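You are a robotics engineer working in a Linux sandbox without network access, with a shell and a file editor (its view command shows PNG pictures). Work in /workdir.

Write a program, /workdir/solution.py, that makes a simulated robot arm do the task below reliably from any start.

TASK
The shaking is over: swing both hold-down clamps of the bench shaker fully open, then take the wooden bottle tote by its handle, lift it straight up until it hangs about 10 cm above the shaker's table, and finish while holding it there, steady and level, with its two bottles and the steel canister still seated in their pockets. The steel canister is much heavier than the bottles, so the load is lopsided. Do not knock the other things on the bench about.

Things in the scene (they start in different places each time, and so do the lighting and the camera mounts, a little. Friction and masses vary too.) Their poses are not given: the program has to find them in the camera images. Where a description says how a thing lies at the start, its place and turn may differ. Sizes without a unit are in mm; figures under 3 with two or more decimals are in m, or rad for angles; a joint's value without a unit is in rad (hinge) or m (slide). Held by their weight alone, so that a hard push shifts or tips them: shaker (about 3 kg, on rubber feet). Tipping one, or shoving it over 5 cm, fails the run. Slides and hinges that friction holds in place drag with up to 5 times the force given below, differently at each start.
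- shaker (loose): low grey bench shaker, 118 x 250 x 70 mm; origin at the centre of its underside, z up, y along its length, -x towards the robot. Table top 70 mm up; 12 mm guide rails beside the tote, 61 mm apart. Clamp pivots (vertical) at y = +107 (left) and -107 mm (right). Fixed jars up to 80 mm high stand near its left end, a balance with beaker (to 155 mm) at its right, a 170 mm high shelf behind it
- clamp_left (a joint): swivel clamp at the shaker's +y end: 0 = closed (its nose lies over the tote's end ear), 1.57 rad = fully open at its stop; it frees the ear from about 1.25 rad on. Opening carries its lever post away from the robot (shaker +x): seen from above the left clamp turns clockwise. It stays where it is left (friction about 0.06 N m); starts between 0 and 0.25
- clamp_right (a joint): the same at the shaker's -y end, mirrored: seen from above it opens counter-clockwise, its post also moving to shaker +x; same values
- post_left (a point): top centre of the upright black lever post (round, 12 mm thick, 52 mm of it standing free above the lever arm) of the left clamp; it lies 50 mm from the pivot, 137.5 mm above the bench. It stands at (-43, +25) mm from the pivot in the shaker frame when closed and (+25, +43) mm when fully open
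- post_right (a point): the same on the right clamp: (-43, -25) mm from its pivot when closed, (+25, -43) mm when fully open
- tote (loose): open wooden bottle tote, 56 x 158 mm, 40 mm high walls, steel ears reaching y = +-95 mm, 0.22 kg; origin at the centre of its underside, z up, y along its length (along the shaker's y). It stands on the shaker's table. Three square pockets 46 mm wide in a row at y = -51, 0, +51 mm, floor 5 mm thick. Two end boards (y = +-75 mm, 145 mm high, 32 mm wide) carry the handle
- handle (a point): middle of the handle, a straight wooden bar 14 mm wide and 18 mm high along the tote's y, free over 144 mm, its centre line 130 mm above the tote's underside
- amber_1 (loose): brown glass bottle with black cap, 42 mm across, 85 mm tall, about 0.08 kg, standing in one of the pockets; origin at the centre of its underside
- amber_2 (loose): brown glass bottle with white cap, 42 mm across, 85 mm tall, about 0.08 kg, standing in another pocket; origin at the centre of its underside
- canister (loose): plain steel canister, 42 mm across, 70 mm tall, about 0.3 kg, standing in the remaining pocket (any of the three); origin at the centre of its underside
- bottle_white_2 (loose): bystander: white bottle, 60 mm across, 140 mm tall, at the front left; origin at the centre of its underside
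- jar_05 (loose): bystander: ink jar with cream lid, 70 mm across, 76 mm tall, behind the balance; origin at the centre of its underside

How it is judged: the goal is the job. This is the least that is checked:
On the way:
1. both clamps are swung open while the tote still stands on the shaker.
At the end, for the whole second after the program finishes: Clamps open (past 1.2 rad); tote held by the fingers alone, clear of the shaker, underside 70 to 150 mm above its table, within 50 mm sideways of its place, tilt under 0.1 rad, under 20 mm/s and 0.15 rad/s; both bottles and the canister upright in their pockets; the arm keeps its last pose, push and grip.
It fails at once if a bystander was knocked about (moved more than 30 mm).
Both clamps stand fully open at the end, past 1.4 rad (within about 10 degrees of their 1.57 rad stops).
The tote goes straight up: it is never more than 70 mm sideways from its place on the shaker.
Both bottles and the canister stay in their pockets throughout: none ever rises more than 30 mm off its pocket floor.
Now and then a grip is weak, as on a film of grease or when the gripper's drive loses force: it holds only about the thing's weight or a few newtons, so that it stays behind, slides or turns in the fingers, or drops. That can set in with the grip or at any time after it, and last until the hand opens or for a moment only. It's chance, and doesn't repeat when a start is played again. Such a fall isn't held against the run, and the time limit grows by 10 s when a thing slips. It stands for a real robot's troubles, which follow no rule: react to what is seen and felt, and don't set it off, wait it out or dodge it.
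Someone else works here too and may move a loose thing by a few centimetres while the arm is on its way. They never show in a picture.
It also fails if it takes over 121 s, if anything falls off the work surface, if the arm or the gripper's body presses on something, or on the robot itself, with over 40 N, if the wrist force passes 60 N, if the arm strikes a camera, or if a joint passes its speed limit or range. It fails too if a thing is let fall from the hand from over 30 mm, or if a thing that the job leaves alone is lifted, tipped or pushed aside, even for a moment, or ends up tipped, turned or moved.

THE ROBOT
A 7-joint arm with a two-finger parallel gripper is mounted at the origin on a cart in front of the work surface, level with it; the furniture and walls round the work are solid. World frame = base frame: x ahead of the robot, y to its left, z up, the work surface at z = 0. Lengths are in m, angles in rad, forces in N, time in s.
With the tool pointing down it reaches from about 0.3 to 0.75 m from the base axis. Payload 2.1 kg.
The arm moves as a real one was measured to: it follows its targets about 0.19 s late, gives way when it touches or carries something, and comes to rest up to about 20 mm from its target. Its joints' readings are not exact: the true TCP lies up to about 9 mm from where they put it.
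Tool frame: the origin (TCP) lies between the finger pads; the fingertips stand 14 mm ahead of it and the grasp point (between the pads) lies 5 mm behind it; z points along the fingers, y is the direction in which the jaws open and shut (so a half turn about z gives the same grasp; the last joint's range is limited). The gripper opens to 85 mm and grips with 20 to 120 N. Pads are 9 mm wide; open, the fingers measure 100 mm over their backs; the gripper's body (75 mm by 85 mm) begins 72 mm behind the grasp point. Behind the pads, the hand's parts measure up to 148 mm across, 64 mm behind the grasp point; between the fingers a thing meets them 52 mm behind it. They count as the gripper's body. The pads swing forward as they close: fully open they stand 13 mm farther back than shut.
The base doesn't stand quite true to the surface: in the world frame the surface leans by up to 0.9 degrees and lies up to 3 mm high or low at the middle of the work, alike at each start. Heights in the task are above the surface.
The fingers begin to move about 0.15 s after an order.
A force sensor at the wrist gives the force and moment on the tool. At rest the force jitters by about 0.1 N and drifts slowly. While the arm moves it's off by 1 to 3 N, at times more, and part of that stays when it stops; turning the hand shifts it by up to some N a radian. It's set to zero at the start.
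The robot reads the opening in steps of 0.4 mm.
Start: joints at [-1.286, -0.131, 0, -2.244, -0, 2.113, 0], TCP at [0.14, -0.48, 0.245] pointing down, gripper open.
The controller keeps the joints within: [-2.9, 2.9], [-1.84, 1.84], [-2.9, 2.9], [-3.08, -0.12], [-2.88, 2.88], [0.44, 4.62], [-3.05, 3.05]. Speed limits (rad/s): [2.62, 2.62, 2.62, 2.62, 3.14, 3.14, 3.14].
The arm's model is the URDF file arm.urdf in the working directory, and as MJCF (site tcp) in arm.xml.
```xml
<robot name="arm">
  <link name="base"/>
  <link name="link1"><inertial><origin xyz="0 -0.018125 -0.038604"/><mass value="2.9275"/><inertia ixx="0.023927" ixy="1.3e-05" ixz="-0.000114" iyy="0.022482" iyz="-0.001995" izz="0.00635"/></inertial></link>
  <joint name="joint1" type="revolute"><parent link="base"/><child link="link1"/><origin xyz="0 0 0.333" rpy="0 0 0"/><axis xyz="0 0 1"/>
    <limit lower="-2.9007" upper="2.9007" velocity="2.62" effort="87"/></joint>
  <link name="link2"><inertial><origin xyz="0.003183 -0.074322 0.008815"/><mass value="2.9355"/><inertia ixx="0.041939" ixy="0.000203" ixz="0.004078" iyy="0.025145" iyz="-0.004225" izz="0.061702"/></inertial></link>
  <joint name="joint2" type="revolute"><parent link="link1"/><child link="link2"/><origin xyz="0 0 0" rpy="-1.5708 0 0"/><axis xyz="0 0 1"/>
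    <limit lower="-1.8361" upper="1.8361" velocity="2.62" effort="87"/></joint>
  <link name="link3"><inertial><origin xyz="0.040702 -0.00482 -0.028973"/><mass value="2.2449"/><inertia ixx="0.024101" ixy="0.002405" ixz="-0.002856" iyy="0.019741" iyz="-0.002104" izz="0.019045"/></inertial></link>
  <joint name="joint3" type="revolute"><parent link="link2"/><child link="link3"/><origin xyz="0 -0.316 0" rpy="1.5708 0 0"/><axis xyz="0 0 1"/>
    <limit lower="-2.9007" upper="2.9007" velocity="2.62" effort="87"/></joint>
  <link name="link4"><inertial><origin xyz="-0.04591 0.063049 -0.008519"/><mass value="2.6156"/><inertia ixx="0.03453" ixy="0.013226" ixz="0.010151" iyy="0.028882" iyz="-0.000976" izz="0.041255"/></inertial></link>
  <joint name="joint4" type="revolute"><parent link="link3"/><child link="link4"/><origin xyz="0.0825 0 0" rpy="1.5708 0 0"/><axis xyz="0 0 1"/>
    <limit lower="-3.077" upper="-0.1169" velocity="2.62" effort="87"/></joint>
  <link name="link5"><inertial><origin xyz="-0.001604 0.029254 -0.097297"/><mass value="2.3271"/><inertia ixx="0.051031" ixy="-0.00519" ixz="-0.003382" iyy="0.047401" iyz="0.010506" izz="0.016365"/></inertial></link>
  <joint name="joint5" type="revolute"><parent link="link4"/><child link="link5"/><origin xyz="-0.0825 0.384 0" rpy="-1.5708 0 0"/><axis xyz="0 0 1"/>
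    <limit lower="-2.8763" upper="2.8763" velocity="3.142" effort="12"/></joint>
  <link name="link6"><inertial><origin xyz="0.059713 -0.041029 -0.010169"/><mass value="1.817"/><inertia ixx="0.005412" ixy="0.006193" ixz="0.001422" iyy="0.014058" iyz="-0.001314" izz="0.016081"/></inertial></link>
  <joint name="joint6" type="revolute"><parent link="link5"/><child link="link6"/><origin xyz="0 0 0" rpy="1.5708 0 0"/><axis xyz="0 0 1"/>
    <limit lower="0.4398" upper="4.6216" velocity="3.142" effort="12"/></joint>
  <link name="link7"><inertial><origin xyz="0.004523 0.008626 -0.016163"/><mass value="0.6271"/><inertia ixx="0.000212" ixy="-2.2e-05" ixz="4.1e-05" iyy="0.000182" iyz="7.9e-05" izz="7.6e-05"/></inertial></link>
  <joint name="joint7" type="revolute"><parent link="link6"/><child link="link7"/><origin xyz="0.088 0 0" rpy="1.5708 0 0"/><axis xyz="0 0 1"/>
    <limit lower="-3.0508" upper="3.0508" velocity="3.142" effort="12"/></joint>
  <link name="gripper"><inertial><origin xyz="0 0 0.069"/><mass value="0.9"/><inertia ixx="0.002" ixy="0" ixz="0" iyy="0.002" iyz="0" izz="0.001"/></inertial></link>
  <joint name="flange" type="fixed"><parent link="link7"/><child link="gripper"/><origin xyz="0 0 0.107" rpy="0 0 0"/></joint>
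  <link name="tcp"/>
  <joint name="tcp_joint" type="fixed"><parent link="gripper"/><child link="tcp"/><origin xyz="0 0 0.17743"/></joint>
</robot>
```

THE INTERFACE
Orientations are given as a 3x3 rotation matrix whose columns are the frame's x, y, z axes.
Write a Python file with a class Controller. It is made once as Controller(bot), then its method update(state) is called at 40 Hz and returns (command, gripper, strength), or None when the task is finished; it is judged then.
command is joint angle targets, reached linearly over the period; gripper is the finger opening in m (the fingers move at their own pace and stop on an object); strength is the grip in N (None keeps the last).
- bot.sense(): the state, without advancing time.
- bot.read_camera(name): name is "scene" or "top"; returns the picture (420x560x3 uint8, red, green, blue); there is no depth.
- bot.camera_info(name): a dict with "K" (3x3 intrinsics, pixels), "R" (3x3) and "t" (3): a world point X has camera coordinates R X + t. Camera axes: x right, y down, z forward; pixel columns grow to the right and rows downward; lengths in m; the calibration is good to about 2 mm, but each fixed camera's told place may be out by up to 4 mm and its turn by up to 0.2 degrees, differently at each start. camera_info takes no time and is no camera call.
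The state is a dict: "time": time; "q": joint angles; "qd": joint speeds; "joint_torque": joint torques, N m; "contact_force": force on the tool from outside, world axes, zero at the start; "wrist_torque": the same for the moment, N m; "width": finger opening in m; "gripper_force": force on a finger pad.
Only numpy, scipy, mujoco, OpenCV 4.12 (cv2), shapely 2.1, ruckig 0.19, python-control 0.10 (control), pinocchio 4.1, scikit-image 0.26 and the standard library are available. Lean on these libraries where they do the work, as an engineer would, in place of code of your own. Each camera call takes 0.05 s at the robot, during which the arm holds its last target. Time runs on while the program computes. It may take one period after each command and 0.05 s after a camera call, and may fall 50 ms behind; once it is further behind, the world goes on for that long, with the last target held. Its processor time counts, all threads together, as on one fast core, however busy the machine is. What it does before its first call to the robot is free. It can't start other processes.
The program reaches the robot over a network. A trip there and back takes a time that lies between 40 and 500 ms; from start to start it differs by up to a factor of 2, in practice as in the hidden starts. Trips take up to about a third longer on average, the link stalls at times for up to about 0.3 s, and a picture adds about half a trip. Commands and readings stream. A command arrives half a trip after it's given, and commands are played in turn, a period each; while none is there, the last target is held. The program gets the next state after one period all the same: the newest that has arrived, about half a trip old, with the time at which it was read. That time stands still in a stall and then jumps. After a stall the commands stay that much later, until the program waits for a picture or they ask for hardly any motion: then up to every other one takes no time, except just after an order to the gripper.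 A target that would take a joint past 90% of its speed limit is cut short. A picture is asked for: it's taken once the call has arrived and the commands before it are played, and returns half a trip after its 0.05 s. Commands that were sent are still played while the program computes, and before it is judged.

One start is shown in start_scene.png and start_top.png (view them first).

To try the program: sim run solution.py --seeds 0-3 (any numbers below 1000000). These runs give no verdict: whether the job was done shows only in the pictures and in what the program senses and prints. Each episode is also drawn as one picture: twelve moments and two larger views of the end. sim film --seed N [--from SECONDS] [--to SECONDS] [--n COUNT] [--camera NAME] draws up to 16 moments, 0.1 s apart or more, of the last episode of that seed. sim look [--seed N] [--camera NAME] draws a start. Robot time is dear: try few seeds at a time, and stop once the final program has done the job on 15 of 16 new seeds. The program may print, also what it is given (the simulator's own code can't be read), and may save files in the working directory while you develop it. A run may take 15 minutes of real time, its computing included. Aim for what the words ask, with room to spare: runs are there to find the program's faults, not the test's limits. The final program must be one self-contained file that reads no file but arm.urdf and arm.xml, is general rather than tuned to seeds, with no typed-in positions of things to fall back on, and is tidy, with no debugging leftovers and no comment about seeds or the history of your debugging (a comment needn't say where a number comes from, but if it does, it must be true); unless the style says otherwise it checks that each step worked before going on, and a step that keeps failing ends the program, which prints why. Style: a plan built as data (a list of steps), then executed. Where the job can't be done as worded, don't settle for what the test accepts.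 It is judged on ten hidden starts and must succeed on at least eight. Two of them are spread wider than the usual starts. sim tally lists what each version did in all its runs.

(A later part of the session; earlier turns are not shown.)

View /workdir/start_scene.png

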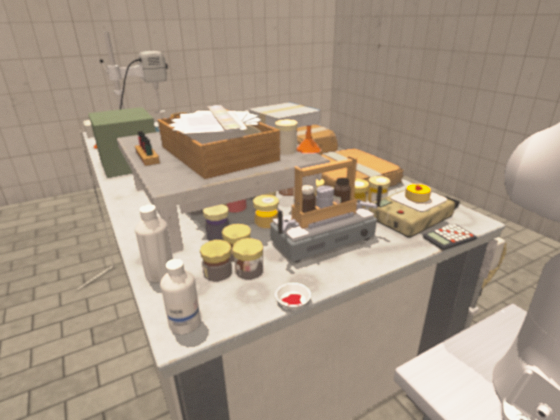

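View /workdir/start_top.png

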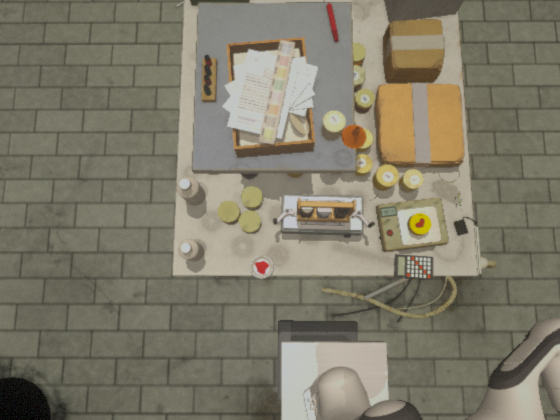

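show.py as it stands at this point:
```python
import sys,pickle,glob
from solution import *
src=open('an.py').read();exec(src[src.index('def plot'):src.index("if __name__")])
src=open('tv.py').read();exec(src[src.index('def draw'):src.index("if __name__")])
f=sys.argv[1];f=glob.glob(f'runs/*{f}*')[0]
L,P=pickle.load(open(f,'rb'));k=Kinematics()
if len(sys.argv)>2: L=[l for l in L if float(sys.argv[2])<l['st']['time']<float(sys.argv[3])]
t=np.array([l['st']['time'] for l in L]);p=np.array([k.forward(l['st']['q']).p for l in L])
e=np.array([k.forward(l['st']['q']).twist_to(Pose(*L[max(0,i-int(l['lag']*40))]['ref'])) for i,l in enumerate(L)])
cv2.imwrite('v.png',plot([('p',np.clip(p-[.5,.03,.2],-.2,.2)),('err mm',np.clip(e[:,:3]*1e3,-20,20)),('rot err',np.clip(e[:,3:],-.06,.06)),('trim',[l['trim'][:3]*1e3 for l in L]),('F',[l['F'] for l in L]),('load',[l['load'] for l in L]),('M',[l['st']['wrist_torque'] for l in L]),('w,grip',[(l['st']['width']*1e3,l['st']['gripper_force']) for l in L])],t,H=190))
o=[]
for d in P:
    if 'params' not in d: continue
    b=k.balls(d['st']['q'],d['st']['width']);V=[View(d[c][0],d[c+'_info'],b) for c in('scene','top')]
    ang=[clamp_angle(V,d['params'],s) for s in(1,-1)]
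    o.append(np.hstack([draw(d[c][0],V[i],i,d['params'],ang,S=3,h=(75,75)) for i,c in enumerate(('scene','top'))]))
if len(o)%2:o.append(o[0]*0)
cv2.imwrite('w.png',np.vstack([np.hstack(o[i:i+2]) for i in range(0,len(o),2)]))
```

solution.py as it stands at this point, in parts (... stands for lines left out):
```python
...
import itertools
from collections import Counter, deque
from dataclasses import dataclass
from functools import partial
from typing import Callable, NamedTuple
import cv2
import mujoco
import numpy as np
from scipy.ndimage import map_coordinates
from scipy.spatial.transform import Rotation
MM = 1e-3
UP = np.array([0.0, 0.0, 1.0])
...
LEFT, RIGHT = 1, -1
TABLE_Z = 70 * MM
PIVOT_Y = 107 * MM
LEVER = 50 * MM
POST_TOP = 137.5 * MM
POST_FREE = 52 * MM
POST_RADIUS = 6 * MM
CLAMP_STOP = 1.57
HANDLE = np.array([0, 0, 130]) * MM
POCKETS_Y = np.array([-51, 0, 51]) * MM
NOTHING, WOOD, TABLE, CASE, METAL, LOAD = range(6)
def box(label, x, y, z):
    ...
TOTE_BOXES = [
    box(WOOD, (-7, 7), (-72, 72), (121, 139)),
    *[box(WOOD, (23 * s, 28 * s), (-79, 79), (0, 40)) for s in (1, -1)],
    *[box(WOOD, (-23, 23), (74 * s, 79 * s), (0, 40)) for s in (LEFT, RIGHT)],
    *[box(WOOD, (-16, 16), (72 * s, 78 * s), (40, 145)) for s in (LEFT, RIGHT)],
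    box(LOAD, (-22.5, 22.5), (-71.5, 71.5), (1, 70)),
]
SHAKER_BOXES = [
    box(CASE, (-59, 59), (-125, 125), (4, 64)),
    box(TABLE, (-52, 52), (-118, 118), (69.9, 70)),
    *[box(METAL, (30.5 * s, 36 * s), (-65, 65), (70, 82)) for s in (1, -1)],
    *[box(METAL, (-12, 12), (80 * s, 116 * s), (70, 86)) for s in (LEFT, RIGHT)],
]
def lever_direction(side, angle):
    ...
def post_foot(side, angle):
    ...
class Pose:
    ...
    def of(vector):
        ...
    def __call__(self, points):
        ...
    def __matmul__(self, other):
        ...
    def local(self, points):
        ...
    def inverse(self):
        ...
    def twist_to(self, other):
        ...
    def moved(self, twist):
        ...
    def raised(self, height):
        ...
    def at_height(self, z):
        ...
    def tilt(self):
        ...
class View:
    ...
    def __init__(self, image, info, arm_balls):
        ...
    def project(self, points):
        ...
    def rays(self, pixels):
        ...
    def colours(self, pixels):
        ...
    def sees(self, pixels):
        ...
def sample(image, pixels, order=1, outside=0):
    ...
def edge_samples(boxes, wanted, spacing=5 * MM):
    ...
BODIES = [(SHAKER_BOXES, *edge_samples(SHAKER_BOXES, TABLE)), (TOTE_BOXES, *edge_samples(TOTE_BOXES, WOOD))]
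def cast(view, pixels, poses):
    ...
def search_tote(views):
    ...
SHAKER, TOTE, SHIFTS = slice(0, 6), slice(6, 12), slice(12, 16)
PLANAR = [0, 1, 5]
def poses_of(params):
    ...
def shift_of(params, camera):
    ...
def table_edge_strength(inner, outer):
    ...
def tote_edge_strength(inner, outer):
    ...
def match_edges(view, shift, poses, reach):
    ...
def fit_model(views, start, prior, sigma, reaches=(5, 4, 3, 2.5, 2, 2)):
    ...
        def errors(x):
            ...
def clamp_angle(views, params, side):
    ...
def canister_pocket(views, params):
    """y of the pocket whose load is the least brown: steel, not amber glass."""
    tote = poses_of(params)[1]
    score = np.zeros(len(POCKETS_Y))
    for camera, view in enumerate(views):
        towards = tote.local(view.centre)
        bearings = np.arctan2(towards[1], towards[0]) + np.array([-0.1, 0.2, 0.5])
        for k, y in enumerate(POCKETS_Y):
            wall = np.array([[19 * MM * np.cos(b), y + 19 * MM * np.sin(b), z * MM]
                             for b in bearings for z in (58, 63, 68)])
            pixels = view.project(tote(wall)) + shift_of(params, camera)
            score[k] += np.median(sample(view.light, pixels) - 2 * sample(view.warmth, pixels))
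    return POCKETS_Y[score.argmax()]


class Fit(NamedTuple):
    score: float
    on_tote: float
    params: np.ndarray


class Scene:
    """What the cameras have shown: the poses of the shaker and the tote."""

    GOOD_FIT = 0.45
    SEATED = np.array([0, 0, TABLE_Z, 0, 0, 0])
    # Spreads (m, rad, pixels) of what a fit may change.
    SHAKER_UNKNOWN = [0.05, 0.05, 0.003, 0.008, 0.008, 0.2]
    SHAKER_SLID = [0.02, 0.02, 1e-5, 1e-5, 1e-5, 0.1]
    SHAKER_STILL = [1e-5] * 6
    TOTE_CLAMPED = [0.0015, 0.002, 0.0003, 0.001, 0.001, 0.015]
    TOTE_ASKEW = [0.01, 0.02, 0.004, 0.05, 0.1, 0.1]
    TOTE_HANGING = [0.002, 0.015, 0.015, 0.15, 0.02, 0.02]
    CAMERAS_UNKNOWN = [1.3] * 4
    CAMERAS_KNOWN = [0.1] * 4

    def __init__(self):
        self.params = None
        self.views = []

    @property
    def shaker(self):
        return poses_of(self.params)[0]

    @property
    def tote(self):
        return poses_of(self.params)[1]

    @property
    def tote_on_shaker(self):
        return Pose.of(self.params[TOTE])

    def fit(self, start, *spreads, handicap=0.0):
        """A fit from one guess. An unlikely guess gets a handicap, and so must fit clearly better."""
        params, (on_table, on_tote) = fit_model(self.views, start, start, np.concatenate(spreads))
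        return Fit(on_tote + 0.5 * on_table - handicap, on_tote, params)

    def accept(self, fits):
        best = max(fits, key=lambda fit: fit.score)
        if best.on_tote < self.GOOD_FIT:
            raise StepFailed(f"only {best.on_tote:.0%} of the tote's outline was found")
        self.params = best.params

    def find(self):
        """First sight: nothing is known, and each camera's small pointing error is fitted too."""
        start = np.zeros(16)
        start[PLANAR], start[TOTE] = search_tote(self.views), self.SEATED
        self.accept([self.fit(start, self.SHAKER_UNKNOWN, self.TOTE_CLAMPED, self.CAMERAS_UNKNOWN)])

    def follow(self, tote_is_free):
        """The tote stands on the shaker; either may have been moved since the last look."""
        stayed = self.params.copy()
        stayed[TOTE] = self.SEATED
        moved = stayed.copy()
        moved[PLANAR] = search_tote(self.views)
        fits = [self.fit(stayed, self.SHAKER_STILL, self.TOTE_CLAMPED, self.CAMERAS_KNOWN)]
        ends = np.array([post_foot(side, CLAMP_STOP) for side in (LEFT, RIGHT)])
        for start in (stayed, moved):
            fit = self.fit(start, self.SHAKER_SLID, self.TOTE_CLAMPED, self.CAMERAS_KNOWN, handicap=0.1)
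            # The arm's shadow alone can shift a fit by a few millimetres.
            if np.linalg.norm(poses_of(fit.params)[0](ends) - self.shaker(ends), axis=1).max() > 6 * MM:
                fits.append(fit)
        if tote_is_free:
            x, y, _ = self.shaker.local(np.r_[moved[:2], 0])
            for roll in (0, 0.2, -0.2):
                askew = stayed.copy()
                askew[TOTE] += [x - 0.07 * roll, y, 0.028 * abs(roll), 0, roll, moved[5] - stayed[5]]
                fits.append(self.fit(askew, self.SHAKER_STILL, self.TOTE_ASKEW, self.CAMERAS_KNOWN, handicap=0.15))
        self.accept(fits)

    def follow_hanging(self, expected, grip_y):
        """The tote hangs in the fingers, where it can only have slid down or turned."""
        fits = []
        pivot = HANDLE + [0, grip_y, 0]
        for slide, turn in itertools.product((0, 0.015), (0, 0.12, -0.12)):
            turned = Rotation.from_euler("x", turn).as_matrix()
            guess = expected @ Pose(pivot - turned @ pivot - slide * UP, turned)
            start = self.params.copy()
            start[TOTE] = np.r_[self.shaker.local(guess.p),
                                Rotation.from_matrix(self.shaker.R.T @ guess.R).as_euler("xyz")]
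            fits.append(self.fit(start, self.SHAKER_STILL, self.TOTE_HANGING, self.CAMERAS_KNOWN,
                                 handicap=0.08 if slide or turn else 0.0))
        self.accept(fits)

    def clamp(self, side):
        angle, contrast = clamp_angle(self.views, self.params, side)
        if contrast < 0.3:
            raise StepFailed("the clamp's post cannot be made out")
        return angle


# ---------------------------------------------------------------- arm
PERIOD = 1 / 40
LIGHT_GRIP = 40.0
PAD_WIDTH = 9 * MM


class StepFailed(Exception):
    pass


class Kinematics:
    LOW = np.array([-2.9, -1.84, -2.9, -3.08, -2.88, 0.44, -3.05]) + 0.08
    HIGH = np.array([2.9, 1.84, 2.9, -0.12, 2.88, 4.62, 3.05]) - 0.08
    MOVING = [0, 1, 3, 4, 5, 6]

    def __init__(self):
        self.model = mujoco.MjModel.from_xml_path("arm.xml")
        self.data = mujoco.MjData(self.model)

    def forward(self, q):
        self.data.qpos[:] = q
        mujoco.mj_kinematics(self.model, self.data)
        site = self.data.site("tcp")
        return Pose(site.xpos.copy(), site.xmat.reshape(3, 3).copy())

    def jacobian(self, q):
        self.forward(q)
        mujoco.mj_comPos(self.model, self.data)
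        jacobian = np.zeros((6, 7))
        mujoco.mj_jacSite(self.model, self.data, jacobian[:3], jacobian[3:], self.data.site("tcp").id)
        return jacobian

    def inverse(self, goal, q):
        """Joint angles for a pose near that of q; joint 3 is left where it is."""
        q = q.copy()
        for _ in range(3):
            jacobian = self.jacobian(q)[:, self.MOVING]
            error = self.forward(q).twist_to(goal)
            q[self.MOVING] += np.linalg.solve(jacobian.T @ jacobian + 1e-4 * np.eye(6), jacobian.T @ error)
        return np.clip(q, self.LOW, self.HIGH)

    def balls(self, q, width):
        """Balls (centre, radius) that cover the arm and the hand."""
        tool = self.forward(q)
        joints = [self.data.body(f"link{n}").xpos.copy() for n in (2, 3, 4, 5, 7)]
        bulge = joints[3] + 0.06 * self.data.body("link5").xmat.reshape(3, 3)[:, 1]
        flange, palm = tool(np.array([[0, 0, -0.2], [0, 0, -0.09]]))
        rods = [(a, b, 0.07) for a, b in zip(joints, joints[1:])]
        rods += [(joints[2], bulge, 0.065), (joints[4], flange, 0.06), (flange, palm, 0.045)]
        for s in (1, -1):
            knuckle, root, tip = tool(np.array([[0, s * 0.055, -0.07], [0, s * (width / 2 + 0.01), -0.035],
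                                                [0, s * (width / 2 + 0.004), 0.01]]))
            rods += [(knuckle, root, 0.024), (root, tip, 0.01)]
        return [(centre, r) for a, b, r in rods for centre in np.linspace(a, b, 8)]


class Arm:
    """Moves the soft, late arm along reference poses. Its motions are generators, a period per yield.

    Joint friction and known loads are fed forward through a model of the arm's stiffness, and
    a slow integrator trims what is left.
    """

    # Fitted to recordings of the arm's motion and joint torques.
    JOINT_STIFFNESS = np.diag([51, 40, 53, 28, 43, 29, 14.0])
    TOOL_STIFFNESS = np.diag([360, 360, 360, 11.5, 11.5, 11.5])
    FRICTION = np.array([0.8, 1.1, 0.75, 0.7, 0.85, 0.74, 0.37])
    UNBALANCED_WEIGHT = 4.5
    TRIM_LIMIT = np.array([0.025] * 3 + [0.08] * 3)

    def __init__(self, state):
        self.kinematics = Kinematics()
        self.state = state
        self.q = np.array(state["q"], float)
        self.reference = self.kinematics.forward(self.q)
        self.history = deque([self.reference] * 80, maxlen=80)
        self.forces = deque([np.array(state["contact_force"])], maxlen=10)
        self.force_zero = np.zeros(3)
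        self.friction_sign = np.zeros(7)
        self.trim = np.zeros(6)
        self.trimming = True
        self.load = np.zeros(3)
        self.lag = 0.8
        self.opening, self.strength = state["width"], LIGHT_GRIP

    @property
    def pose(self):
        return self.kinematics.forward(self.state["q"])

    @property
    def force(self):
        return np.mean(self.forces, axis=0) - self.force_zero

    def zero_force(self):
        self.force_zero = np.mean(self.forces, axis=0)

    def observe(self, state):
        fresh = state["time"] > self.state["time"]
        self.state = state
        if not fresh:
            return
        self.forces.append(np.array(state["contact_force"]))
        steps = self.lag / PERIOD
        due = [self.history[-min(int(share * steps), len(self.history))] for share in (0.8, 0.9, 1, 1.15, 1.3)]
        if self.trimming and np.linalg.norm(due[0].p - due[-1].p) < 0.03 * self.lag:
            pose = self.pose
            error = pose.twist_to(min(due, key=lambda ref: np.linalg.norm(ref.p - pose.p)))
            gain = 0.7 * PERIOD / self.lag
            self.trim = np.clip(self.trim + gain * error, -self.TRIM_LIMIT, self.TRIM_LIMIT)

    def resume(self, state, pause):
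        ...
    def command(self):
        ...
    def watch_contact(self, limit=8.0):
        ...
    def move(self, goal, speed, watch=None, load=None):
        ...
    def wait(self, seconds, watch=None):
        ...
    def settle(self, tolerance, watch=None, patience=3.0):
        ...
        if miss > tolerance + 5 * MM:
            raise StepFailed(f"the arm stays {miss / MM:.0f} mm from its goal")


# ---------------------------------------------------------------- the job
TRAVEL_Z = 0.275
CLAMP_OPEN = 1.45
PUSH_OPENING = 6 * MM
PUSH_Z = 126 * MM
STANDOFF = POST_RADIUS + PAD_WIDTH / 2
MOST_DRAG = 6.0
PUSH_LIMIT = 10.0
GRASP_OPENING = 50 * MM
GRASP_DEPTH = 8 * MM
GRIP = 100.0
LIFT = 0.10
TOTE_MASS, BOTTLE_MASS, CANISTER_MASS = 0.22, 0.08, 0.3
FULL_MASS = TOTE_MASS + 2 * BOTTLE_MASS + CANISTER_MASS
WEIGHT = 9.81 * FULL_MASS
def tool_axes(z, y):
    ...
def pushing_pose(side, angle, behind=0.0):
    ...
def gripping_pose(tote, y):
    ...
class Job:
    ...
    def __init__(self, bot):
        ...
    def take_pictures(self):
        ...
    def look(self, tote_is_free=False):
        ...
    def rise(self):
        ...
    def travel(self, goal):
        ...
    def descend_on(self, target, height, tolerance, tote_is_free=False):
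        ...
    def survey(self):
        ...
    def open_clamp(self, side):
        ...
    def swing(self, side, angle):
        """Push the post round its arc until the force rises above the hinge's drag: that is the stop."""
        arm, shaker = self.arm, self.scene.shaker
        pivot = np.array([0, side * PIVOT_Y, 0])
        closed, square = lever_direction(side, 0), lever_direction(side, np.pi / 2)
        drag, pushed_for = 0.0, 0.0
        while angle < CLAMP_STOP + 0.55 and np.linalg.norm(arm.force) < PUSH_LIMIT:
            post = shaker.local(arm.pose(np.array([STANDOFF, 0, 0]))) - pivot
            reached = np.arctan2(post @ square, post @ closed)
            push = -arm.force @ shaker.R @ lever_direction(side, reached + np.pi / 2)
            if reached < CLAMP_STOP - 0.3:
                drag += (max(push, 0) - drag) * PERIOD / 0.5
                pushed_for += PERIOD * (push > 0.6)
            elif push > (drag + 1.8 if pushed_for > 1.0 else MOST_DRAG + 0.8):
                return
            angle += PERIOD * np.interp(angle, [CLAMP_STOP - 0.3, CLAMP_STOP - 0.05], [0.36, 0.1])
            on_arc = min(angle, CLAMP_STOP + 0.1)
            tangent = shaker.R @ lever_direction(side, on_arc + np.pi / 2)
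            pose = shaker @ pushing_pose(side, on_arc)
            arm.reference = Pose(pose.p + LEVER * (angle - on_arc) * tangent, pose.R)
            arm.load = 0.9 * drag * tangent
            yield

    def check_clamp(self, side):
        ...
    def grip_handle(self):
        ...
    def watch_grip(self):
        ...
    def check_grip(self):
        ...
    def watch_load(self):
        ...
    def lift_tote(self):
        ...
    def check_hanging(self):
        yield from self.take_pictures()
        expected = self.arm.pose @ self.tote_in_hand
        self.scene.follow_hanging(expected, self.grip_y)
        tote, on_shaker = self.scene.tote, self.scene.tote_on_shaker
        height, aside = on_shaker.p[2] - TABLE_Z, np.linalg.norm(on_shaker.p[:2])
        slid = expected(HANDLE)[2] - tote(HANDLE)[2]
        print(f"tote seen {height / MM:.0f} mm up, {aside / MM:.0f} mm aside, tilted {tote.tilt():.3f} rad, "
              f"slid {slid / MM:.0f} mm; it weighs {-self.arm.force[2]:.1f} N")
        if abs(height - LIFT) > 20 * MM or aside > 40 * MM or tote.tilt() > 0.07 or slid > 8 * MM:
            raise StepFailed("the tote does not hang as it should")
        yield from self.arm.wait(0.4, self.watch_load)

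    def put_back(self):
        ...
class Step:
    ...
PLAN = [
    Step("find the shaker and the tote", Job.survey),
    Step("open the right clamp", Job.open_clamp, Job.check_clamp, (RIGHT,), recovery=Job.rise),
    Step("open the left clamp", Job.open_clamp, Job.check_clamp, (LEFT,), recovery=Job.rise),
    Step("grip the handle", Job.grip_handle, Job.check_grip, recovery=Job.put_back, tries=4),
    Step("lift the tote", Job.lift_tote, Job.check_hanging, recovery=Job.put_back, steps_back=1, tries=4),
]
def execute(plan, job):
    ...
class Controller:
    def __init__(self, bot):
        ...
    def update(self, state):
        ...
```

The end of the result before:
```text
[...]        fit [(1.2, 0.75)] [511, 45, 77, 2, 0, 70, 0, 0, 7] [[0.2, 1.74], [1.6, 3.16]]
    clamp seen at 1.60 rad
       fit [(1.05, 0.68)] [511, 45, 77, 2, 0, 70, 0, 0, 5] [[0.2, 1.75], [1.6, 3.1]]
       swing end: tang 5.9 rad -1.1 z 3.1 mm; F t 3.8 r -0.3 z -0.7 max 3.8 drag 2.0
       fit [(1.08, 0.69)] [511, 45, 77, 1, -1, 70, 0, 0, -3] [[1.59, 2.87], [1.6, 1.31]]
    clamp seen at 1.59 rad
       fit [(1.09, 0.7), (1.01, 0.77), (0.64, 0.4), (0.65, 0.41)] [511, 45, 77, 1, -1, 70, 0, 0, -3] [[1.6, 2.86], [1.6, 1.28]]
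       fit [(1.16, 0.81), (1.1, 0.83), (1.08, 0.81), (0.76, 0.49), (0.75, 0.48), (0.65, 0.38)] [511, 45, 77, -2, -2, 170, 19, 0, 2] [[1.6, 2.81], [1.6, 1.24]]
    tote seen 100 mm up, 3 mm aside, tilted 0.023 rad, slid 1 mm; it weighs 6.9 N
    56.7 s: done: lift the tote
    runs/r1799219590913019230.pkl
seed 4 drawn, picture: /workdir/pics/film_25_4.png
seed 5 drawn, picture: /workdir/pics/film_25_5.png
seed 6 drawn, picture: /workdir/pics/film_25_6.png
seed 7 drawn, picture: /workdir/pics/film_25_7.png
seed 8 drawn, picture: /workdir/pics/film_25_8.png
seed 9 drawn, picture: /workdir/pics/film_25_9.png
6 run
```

```bash
cd /workdir; sim film --seed 4 --from 10 --to 42 --n 16; python show.py 499716225 8 45
```

View /workdir/pics/film_25_4.png

View /workdir/v.png

```text
picture: /workdir/pics/part_0_4.png
```

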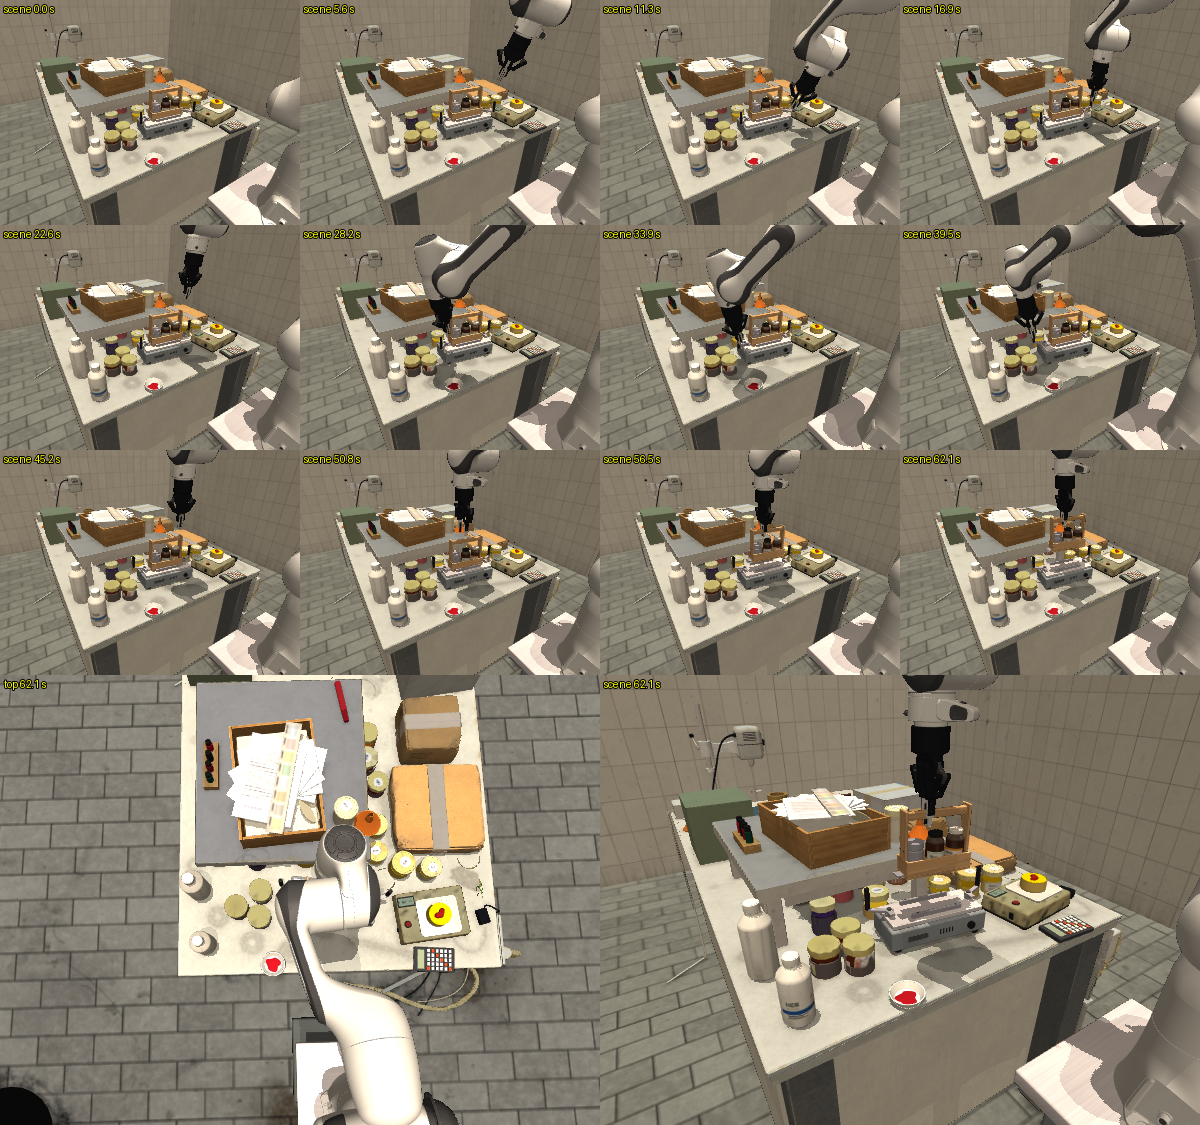

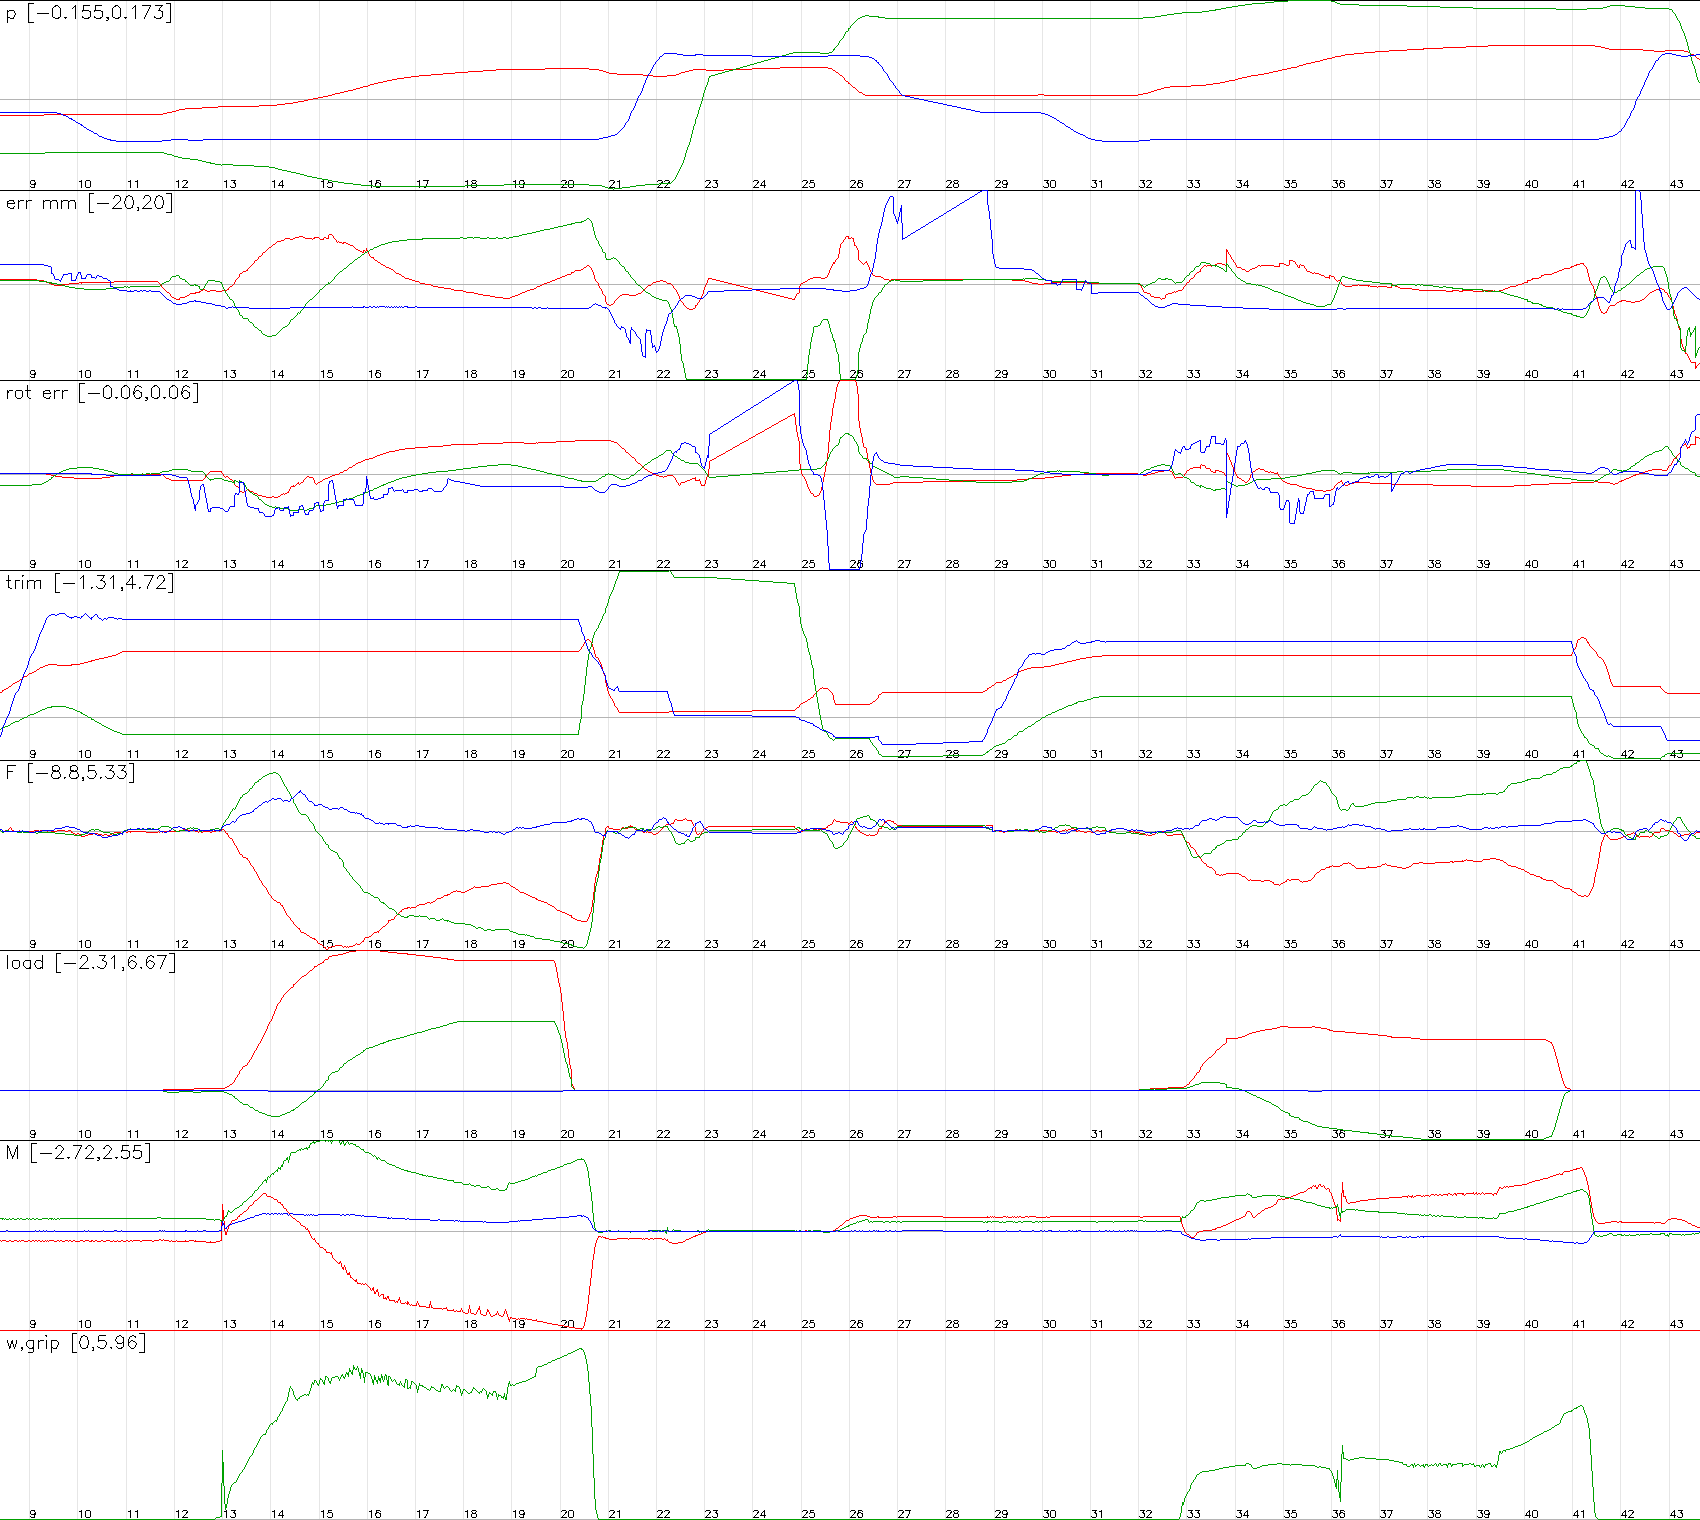

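```bash
cd /workdir; cat > cont.py <<'E'
import sys,pickle,glob
from solution import *
np.set_printoptions(precision=0,suppress=True,linewidth=220)
k=Kinematics()
for f in sorted(glob.glob('runs/*.pkl'))[int(sys.argv[1]):]:
    L,P=pickle.load(open(f,'rb'))
    T=[k.forward(l['st']['q']) for l in L]
    Ft=np.array([l['F']@p.R for l,p in zip(L,T)]);Mz=np.array([l['st']['wrist_torque']@p.R[:,2] for l,p in zip(L,T)]);Mz=np.convolve(Mz,np.ones(10)/10)[:len(L)]
    z=np.array([p.p[2] for p in T]);y=np.array([p.p[1] for p in T]);out=f[-13:]
    for side in(-1,1):
        I=np.where((z<.15)&(side*(y-.03)>0)&(Ft[:,0]<-1.2))[0]
        if len(I)<20: continue
        m0=Mz[I[0]-60:I[0]-30].mean()
        off=-(Mz[I]-m0-.0045*Ft[I,1])/Ft[I,0]*1e3*-side
        out+=f' side {side}: out {np.array([np.median(c) for c in np.array_split(off,8)])} Fr {np.array([np.median(c) for c in np.array_split(Ft[I,1]*-side,8)])}'
    w=np.array([l['st']['width'] for l in L]);i=np.where(w>.03)[0][-1]
    M=np.array([l['st']['wrist_torque'] for l in L]);dM=M[-15:].mean(0)-M[i-25:i-5].mean(0)
    F=np.array([l['F'] for l in L])
    print(out,'com y',round(dM[0]/F[-1,2]*1e3,1),'Fx grip',F[i+20,:2].round(1).tolist())
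E
python cont.py 2
```

```text
569094334.pkl side -1: out [4. 3. 2. 3. 2. 2. 2. 2.] Fr [-1.  0.  1.  2.  2.  2.  3.  3.] side 1: out [ 1.  3. -1. -7. -9. -9. -8. -7.] Fr [-1.  0.  1.  1.  2.  2.  2.  3.] com y -0.5 Fx grip [-0.4, -0.1]
959724243.pkl side -1: out [4. 4. 3. 3. 2. 2. 2. 2.] Fr [-1.  1.  3.  4.  4.  4.  5.  5.] side 1: out [ -5.  -7.  -8.  -9. -10. -10.  -9.  -7.] Fr [-1.  0.  1.  1.  1.  1.  2.  2.] com y -3.2 Fx grip [1.0, -0.9]
473069357.pkl side -1: out [3. 3. 3. 3. 5. 5. 4. 4.] Fr [-1.  1.  2.  3.  3.  3.  3.  4.] side 1: out [ -5.  -5.  -7.  -9. -10. -11. -11. -10.] Fr [-1. -1.  1.  2.  3.  3.  5.  5.] com y -5.1 Fx grip [1.5, 0.7]
129293266.pkl side -1: out [ 3.  2.  1.  0.  0.  0. -1. -2.] Fr [-1.  1.  4.  5.  5.  6.  6.  7.] side 1: out [ -6.  -6.  -8. -11. -12. -13. -13. -12.] Fr [-2. -0.  2.  4.  5.  6.  7.  7.] com y -2.8 Fx grip [1.8, -1.0]
227227384.pkl side -1: out [ 3.  2.  1. -1. -1. -1. -1. -1.] Fr [-0.  1.  4.  5.  5.  5.  6.  6.] side 1: out [ -4.  -6. -10. -15. -11. -12.  -9.  -7.] Fr [-1.  0.  2.  2.  0.  1.  1.  2.] com y -0.7 Fx grip [0.9, -0.1]
499716225.pkl side -1: out [-6. -4. -8. -9. -9. -9. -8. -8.] Fr [-2.  1.  4.  5.  6.  7.  7.  7.] side 1: out [ -6.  -8. -10.  -8. -10. -11. -10.  -7.] Fr [-1.  1.  2.  1.  1.  2.  2.  3.] com y -3.0 Fx grip [1.9, -1.0]
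525878992.pkl side -1: out [5. 5. 6. 6. 6. 8. 6. 4.] Fr [-0.  1.  2.  3.  4.  4.  4.  5.] side 1: out [-3. -4. -4. -5. -5. -6. -6. -5.] Fr [-1. -1.  0.  1.  1.  2.  2.  3.] com y -4.4 Fx grip [-0.7, 0.0]
913019230.pkl side -1: out [3. 3. 4. 4. 7. 7. 4. 3.] Fr [0. 1. 2. 3. 3. 3. 3. 4.] side 1: out [ -4.  -6.  -8.  -8.  -7. -12.  -6.  -5.] Fr [-0.  0.  1. -0. -0.  0.  1.  1.] com y -4.0 Fx grip [1.0, 0.1]
858399100.pkl side -1: out [ 5.  7.  6.  6. 10.  7.  5.  5.] Fr [0. 0. 1. 2. 3. 4. 4. 4.] side 1: out [ -4.  -6.  -9. -10.  -8.  -9.  -7.  -6.] Fr [-0.  0.  1.  1. -0.  0.  1.  1.] com y -3.6 Fx grip [0.9, -0.0]
```

```bash
cd /workdir; python - <<'E'
exec(open('/workdir/ed.py').read())
sub('''    MOVING = [0, 1, 3, 4, 5, 6]
''','''    MOVING = [0, 1, 3, 4, 5, 6]
    # True TCP less the one the joints' readings give: the mean measured from touches over the shaker.
    CALIBRATION = np.array([-3, 5.5, 0]) * MM
''')
sub("Pose(site.xpos.copy(), site","Pose(site.xpos + self.CALIBRATION, site")
sub('''        self.forces = deque([np.array(state["contact_force"])], maxlen=10)
        self.force_zero = np.zeros(3)
''','''        self.wrenches = deque([np.r_[state["contact_force"], state["wrist_torque"]]], maxlen=10)
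        self.wrench_zero = np.zeros(6)
''')
rep('''    @property
    def force(self)''','    def observe','''    @property
    def wrench(self):
        return np.mean(self.wrenches, axis=0) - self.wrench_zero

    @property
    def force(self):
        return self.wrench[:3]

    def zero_force(self):
        self.wrench_zero = np.mean(self.wrenches, axis=0)

    def contact_offset(self):
        """Where along the tool's y the fingers' +x side is pushed; near 0 if the push is too light to tell."""
        force, moment = self.wrench.reshape(2, 3) @ self.pose.R
        return (PAD_WIDTH / 2 * force[1] - moment[2]) * force[0] / (force[0] ** 2 + 1.5 ** 2)

''')
sub('self.forces.append(np.array(state["contact_force"]))','self.wrenches.append(np.r_[state["contact_force"], state["wrist_torque"]])')
sub('PUSH_OPENING = 6','PUSH_OPENING = 7')
sub('PUSH_Z = 126','PUSH_Z = 123')
sub('MOST_DRAG = 6.0\nPUSH_LIMIT = 10.0','MOST_DRAG = 7.0\nPUSH_LIMIT = 13.0\nCROSS_PUSH_LIMIT = 10.5  # across the shaker, the way it tips most easily')
sub('''        drag, pushed_for = 0.0, 0.0
        while angle < CLAMP_STOP + 0.55 and np.linalg.norm(arm.force) < PUSH_LIMIT:
''','''        drag, pushed_for, centring = 0.0, 0.0, 0.0
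        while angle < CLAMP_STOP + 0.55:
            if np.linalg.norm(arm.force) > PUSH_LIMIT or abs(arm.force @ shaker.R[:, 0]) > CROSS_PUSH_LIMIT:
                return
''')
sub('''            pose = shaker @ pushing_pose(side, on_arc)
            arm.reference = Pose(pose.p + LEVER''','''            centring += (np.clip(0.7 * arm.contact_offset(), -8 * MM, 8 * MM) - centring) * PERIOD / 0.8
            pose = shaker @ pushing_pose(side, on_arc)
            arm.reference = Pose(pose.p + centring * pose.R[:, 1] + LEVER''')
sub('''        """Push the post round its arc until the force rises above the hinge's drag: that is the stop."""''','''        """Push the post round its arc until the force rises above the hinge's drag: that is the stop.

        On the way the hand shifts along the lever to keep the post near the middle of the fingers.
        """''')
sub("slid > 8 * MM","slid > 10 * MM")
save()
E
sed -i 's/1e3-126/1e3-123/' dbg_tail.py
cat > inj_tail.py <<'E'

_sv=Job.survey
def _survey(s):
    yield from _sv(s)
    s.scene.params[PLANAR]+=[-.022,.02,.06]
PLAN[0].action=_survey
_lt=Job.lift_tote;N=[0]
def _lift(s):
    N[0]+=1;a=s.arm
    if N[0]==1:
        yield from a.move(a.reference.raised(.018),.02,load=WEIGHT*UP);a.trimming=True
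        d=.010 if s.scene.shaker.p[1]>.035 else -.010
        yield from a.move(a.reference.moved(np.array([d,0.004,0,0,0,0])),.02);yield from a.wait(1.5)
        a.opening=.03;yield from a.wait(1.);a.opening=0;
        s.grasp=None
        raise StepFailed('INJECTED: set on a rail')
    yield from _lt(s)
    if N[0]==2: raise StepFailed('INJECTED: weak at the top')
PLAN[4].action=_lift
E
cat solution.py dbg_tail.py inj_tail.py > inj.py; sim run inj.py --seeds 7-8 | grep -v "printed"; python cont.py -2
```

```text
seed 7: ran (105.04 s, 4.63 s of it while the program computed)
  peaks (forces smoothed over 0.04 s; joint_speed as a share of its limit): {'wrist_N': 11.91, 'joint_speed': 0.39}
       fit [(1.1, 0.74)] [507, 40, -83, 2, -1, 70, 0, 0, 5] [[0.01, 2.63], [0.15, 2.5]]
    1.4 s: done: find the shaker and the tote
       fit [(0.38, 0.28), (0.39, 0.28), (1.0, 0.74)] [507, 40, -82, 2, -1, 70, 0, 0, 3] [[0.01, 2.59], [0.37, 0.84]]
    the target has moved by 22 mm
       fit [(1.1, 0.75)] [507, 40, -82, 2, -1, 70, 0, 0, 4] [[0.01, 2.51], [0.09, 1.04]]
       swing end: tang 2.0 rad 2.3 z 2.4 mm; F t 7.2 r -5.0 z 1.6 max 8.9 drag 5.6
       fit [(1.0, 0.64)] [507, 40, -82, 1, 0, 70, 0, 0, 3] [[0.02, 1.32], [1.58, 2.19]]
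    clamp seen at 1.58 rad
    27.1 s: done: open the right clamp
       fit [(1.07, 0.71)] [507, 40, -82, 2, 0, 70, 0, 0, 4] [[0.02, 1.53], [1.58, 2.13]]
       swing end: tang 5.7 rad 3.2 z 3.8 mm; F t 9.0 r -5.6 z 1.2 max 10.6 drag 7.7
       fit [(1.06, 0.71)] [507, 40, -82, 1, -1, 70, 0, 0, 0] [[1.61, 2.54], [1.57, 0.83]]
    clamp seen at 1.61 rad
    47.3 s: done: open the left clamp
       fit [(0.99, 0.61), (0.68, 0.56), (0.83, 0.6), (0.63, 0.4), (0.71, 0.48)] [507, 40, -82, 0, -1, 70, 0, 0, -1] [[1.62, 2.55], [1.57, 0.81]]
    56.7 s: done: grip the handle
    60.5 s: failed to lift the tote: INJECTED: set on a rail
       fit [(1.06, 0.7), (0.87, 0.66), (0.54, 0.34), (0.71, 0.5)] [507, 40, -82, 0, 0, 70, 0, 0, -3] [[1.61, 2.61], [1.57, 0.83]]
    70.5 s: done: grip the handle
    74.3 s: failed to lift the tote: INJECTED: weak at the top
       fit [(0.74, 0.38), (0.4, 0.42), (0.83, 0.62), (0.67, 0.47), (0.79, 0.58)] [507, 40, -82, 12, -3, 69, 61, 8, -72] [[1.61, 2.66], [1.57, 0.82]]
    the target has moved by 16 mm
       fit [(0.77, 0.4), (0.32, 0.34), (0.86, 0.64), (0.72, 0.5), (0.81, 0.59)] [507, 40, -82, 11, -2, 70, 69, 11, -70] [[1.61, 2.58], [1.57, 0.82]]
    88.8 s: failed to grip the handle: the grip is weak, 25 N
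       fit [(0.69, 0.33), (0.41, 0.41), (0.78, 0.57), (0.73, 0.52), (0.82, 0.61)] [507, 40, -82, 18, -2, 73, 27, -105, -65] [[1.61, 2.56], [1.57, 0.82]]
    the target has moved by 10 mm
       fit [(0.81, 0.43), (0.42, 0.49), (0.74, 0.52), (0.66, 0.45), (0.61, 0.4)] [507, 40, -82, 0, 5, 70, 0, 0, -1] [[1.61, 2.62], [1.57, 0.81]]
    94.7 s: failed to grip the handle: only 43% of the tote's outline was found
       fit [(0.76, 0.38), (0.4, 0.42), (0.69, 0.46), (0.66, 0.44), (0.59, 0.36)] [507, 40, -82, 1, 3, 70, 0, 0, 0] [[1.61, 2.64], [1.57, 0.81]]
    98.3 s: failed to grip the handle: only 38% of the tote's outline was found
       fit [(0.76, 0.39), (0.39, 0.46), (0.69, 0.48), (0.65, 0.44), (0.69, 0.48)] [507, 40, -82, 0, 5, 70, 0, 0, 1] [[1.61, 2.58], [1.57, 0.82]]
    101.9 s: failed to grip the handle: only 39% of the tote's outline was found
    giving up: could not grip the handle in 4 tries: only 39% of the tote's outline was found
    runs/r1799220144362785400.pkl
seed 8: ran (81.53 s, 4.08 s of it while the program computed)
  peaks (forces smoothed over 0.04 s; joint_speed as a share of its limit): {'wrist_N': 8.21, 'joint_speed': 0.4}
       fit [(1.15, 0.71)] [454, 31, 80, 1, -1, 70, 0, 0, 0] [[-0.01, 1.54], [0.11, 2.54]]
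    1.9 s: done: find the shaker and the tote
       fit [(0.4, 0.32), (0.35, 0.29), (1.03, 0.7)] [454, 31, 81, 1, -1, 70, 0, 0, -1] [[-0.01, 1.58], [-0.15, 1.02]]
    the target has moved by 23 mm
       fit [(1.14, 0.69)] [454, 31, 81, 1, -1, 70, 0, 0, 0] [[-0.01, 1.59], [0.0, 1.37]]
       swing end: tang 0.1 rad 0.4 z 4.0 mm; F t 3.9 r -3.2 z 0.8 max 5.1 drag 2.1
       fit [(0.98, 0.71)] [454, 31, 81, 1, 0, 70, 0, 0, 1] [[0.01, 1.04], [1.6, 2.28]]
    clamp seen at 1.60 rad
    27.8 s: done: open the right clamp
       fit [(1.14, 0.73)] [454, 31, 81, 1, -1, 70, 0, 0, 3] [[0.01, 1.03], [1.6, 2.32]]
       swing end: tang 3.1 rad 2.1 z 2.9 mm; F t 4.4 r -4.1 z 1.3 max 6.1 drag 2.8
       fit [(1.05, 0.74)] [454, 31, 81, 1, -1, 70, 0, 0, -5] [[1.6, 2.68], [1.58, 1.07]]
    clamp seen at 1.60 rad
    48.0 s: done: open the left clamp
       fit [(0.87, 0.64), (0.82, 0.74), (0.58, 0.5), (0.4, 0.32)] [454, 31, 81, 0, 0, 70, 0, 0, 2] [[1.6, 2.6], [1.58, 1.06]]
    57.9 s: done: grip the handle
    61.8 s: failed to lift the tote: INJECTED: set on a rail
       fit [(0.36, 0.13), (0.32, 0.07), (0.16, 0.22), (0.32, 0.23), (0.25, 0.16), (0.25, 0.17)] [454, 31, 81, 0, 1, 70, 0, 0, -1] [[1.6, 1.88], [1.58, 1.01]]
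    65.8 s: failed to grip the handle: only 13% of the tote's outline was found
       fit [(0.39, 0.15), (0.32, 0.08), (0.18, 0.22), (0.31, 0.22), (0.31, 0.23), (0.31, 0.22)] [454, 31, 81, 1, 1, 70, 0, 0, -2] [[1.6, 1.87], [1.58, 0.99]]
    70.3 s: failed to grip the handle: only 15% of the tote's outline was found
       fit [(0.39, 0.14), (0.34, 0.09), (0.17, 0.21), (0.33, 0.23), (0.28, 0.2), (0.3, 0.21)] [454, 31, 81, 1, 1, 70, 0, 0, -2] [[1.61, 1.87], [1.58, 0.98]]
    74.2 s: failed to grip the handle: only 14% of the tote's outline was found
       fit [(0.39, 0.15), (0.33, 0.1), (0.19, 0.22), (0.34, 0.24), (0.26, 0.18), (0.41, 0.31)] [454, 31, 81, 96, -7, 75, -4, -144, -325] [[1.61, 1.89], [1.58, 0.99]]
    78.2 s: failed to grip the handle: only 31% of the tote's outline was found
    giving up: could not grip the handle in 4 tries: only 31% of the tote's outline was found
    runs/r1799220051184347470.pkl
seed 7 drawn, picture: /workdir/pics/film_27_7.png
seed 8 drawn, picture: /workdir/pics/film_27_8.png
2 run
Traceback (most recent call last):
  File "/workdir/cont.py", line 19, in <module>
    print(out,'com y',round(dM[0]/F[-1,2]*1e3,1),'Fx grip',F[i+20,:2].round(1).tolist())
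                                                           ~^^^^^^^^^
IndexError: index 2266 is out of bounds for axis 0 with size 2247
```

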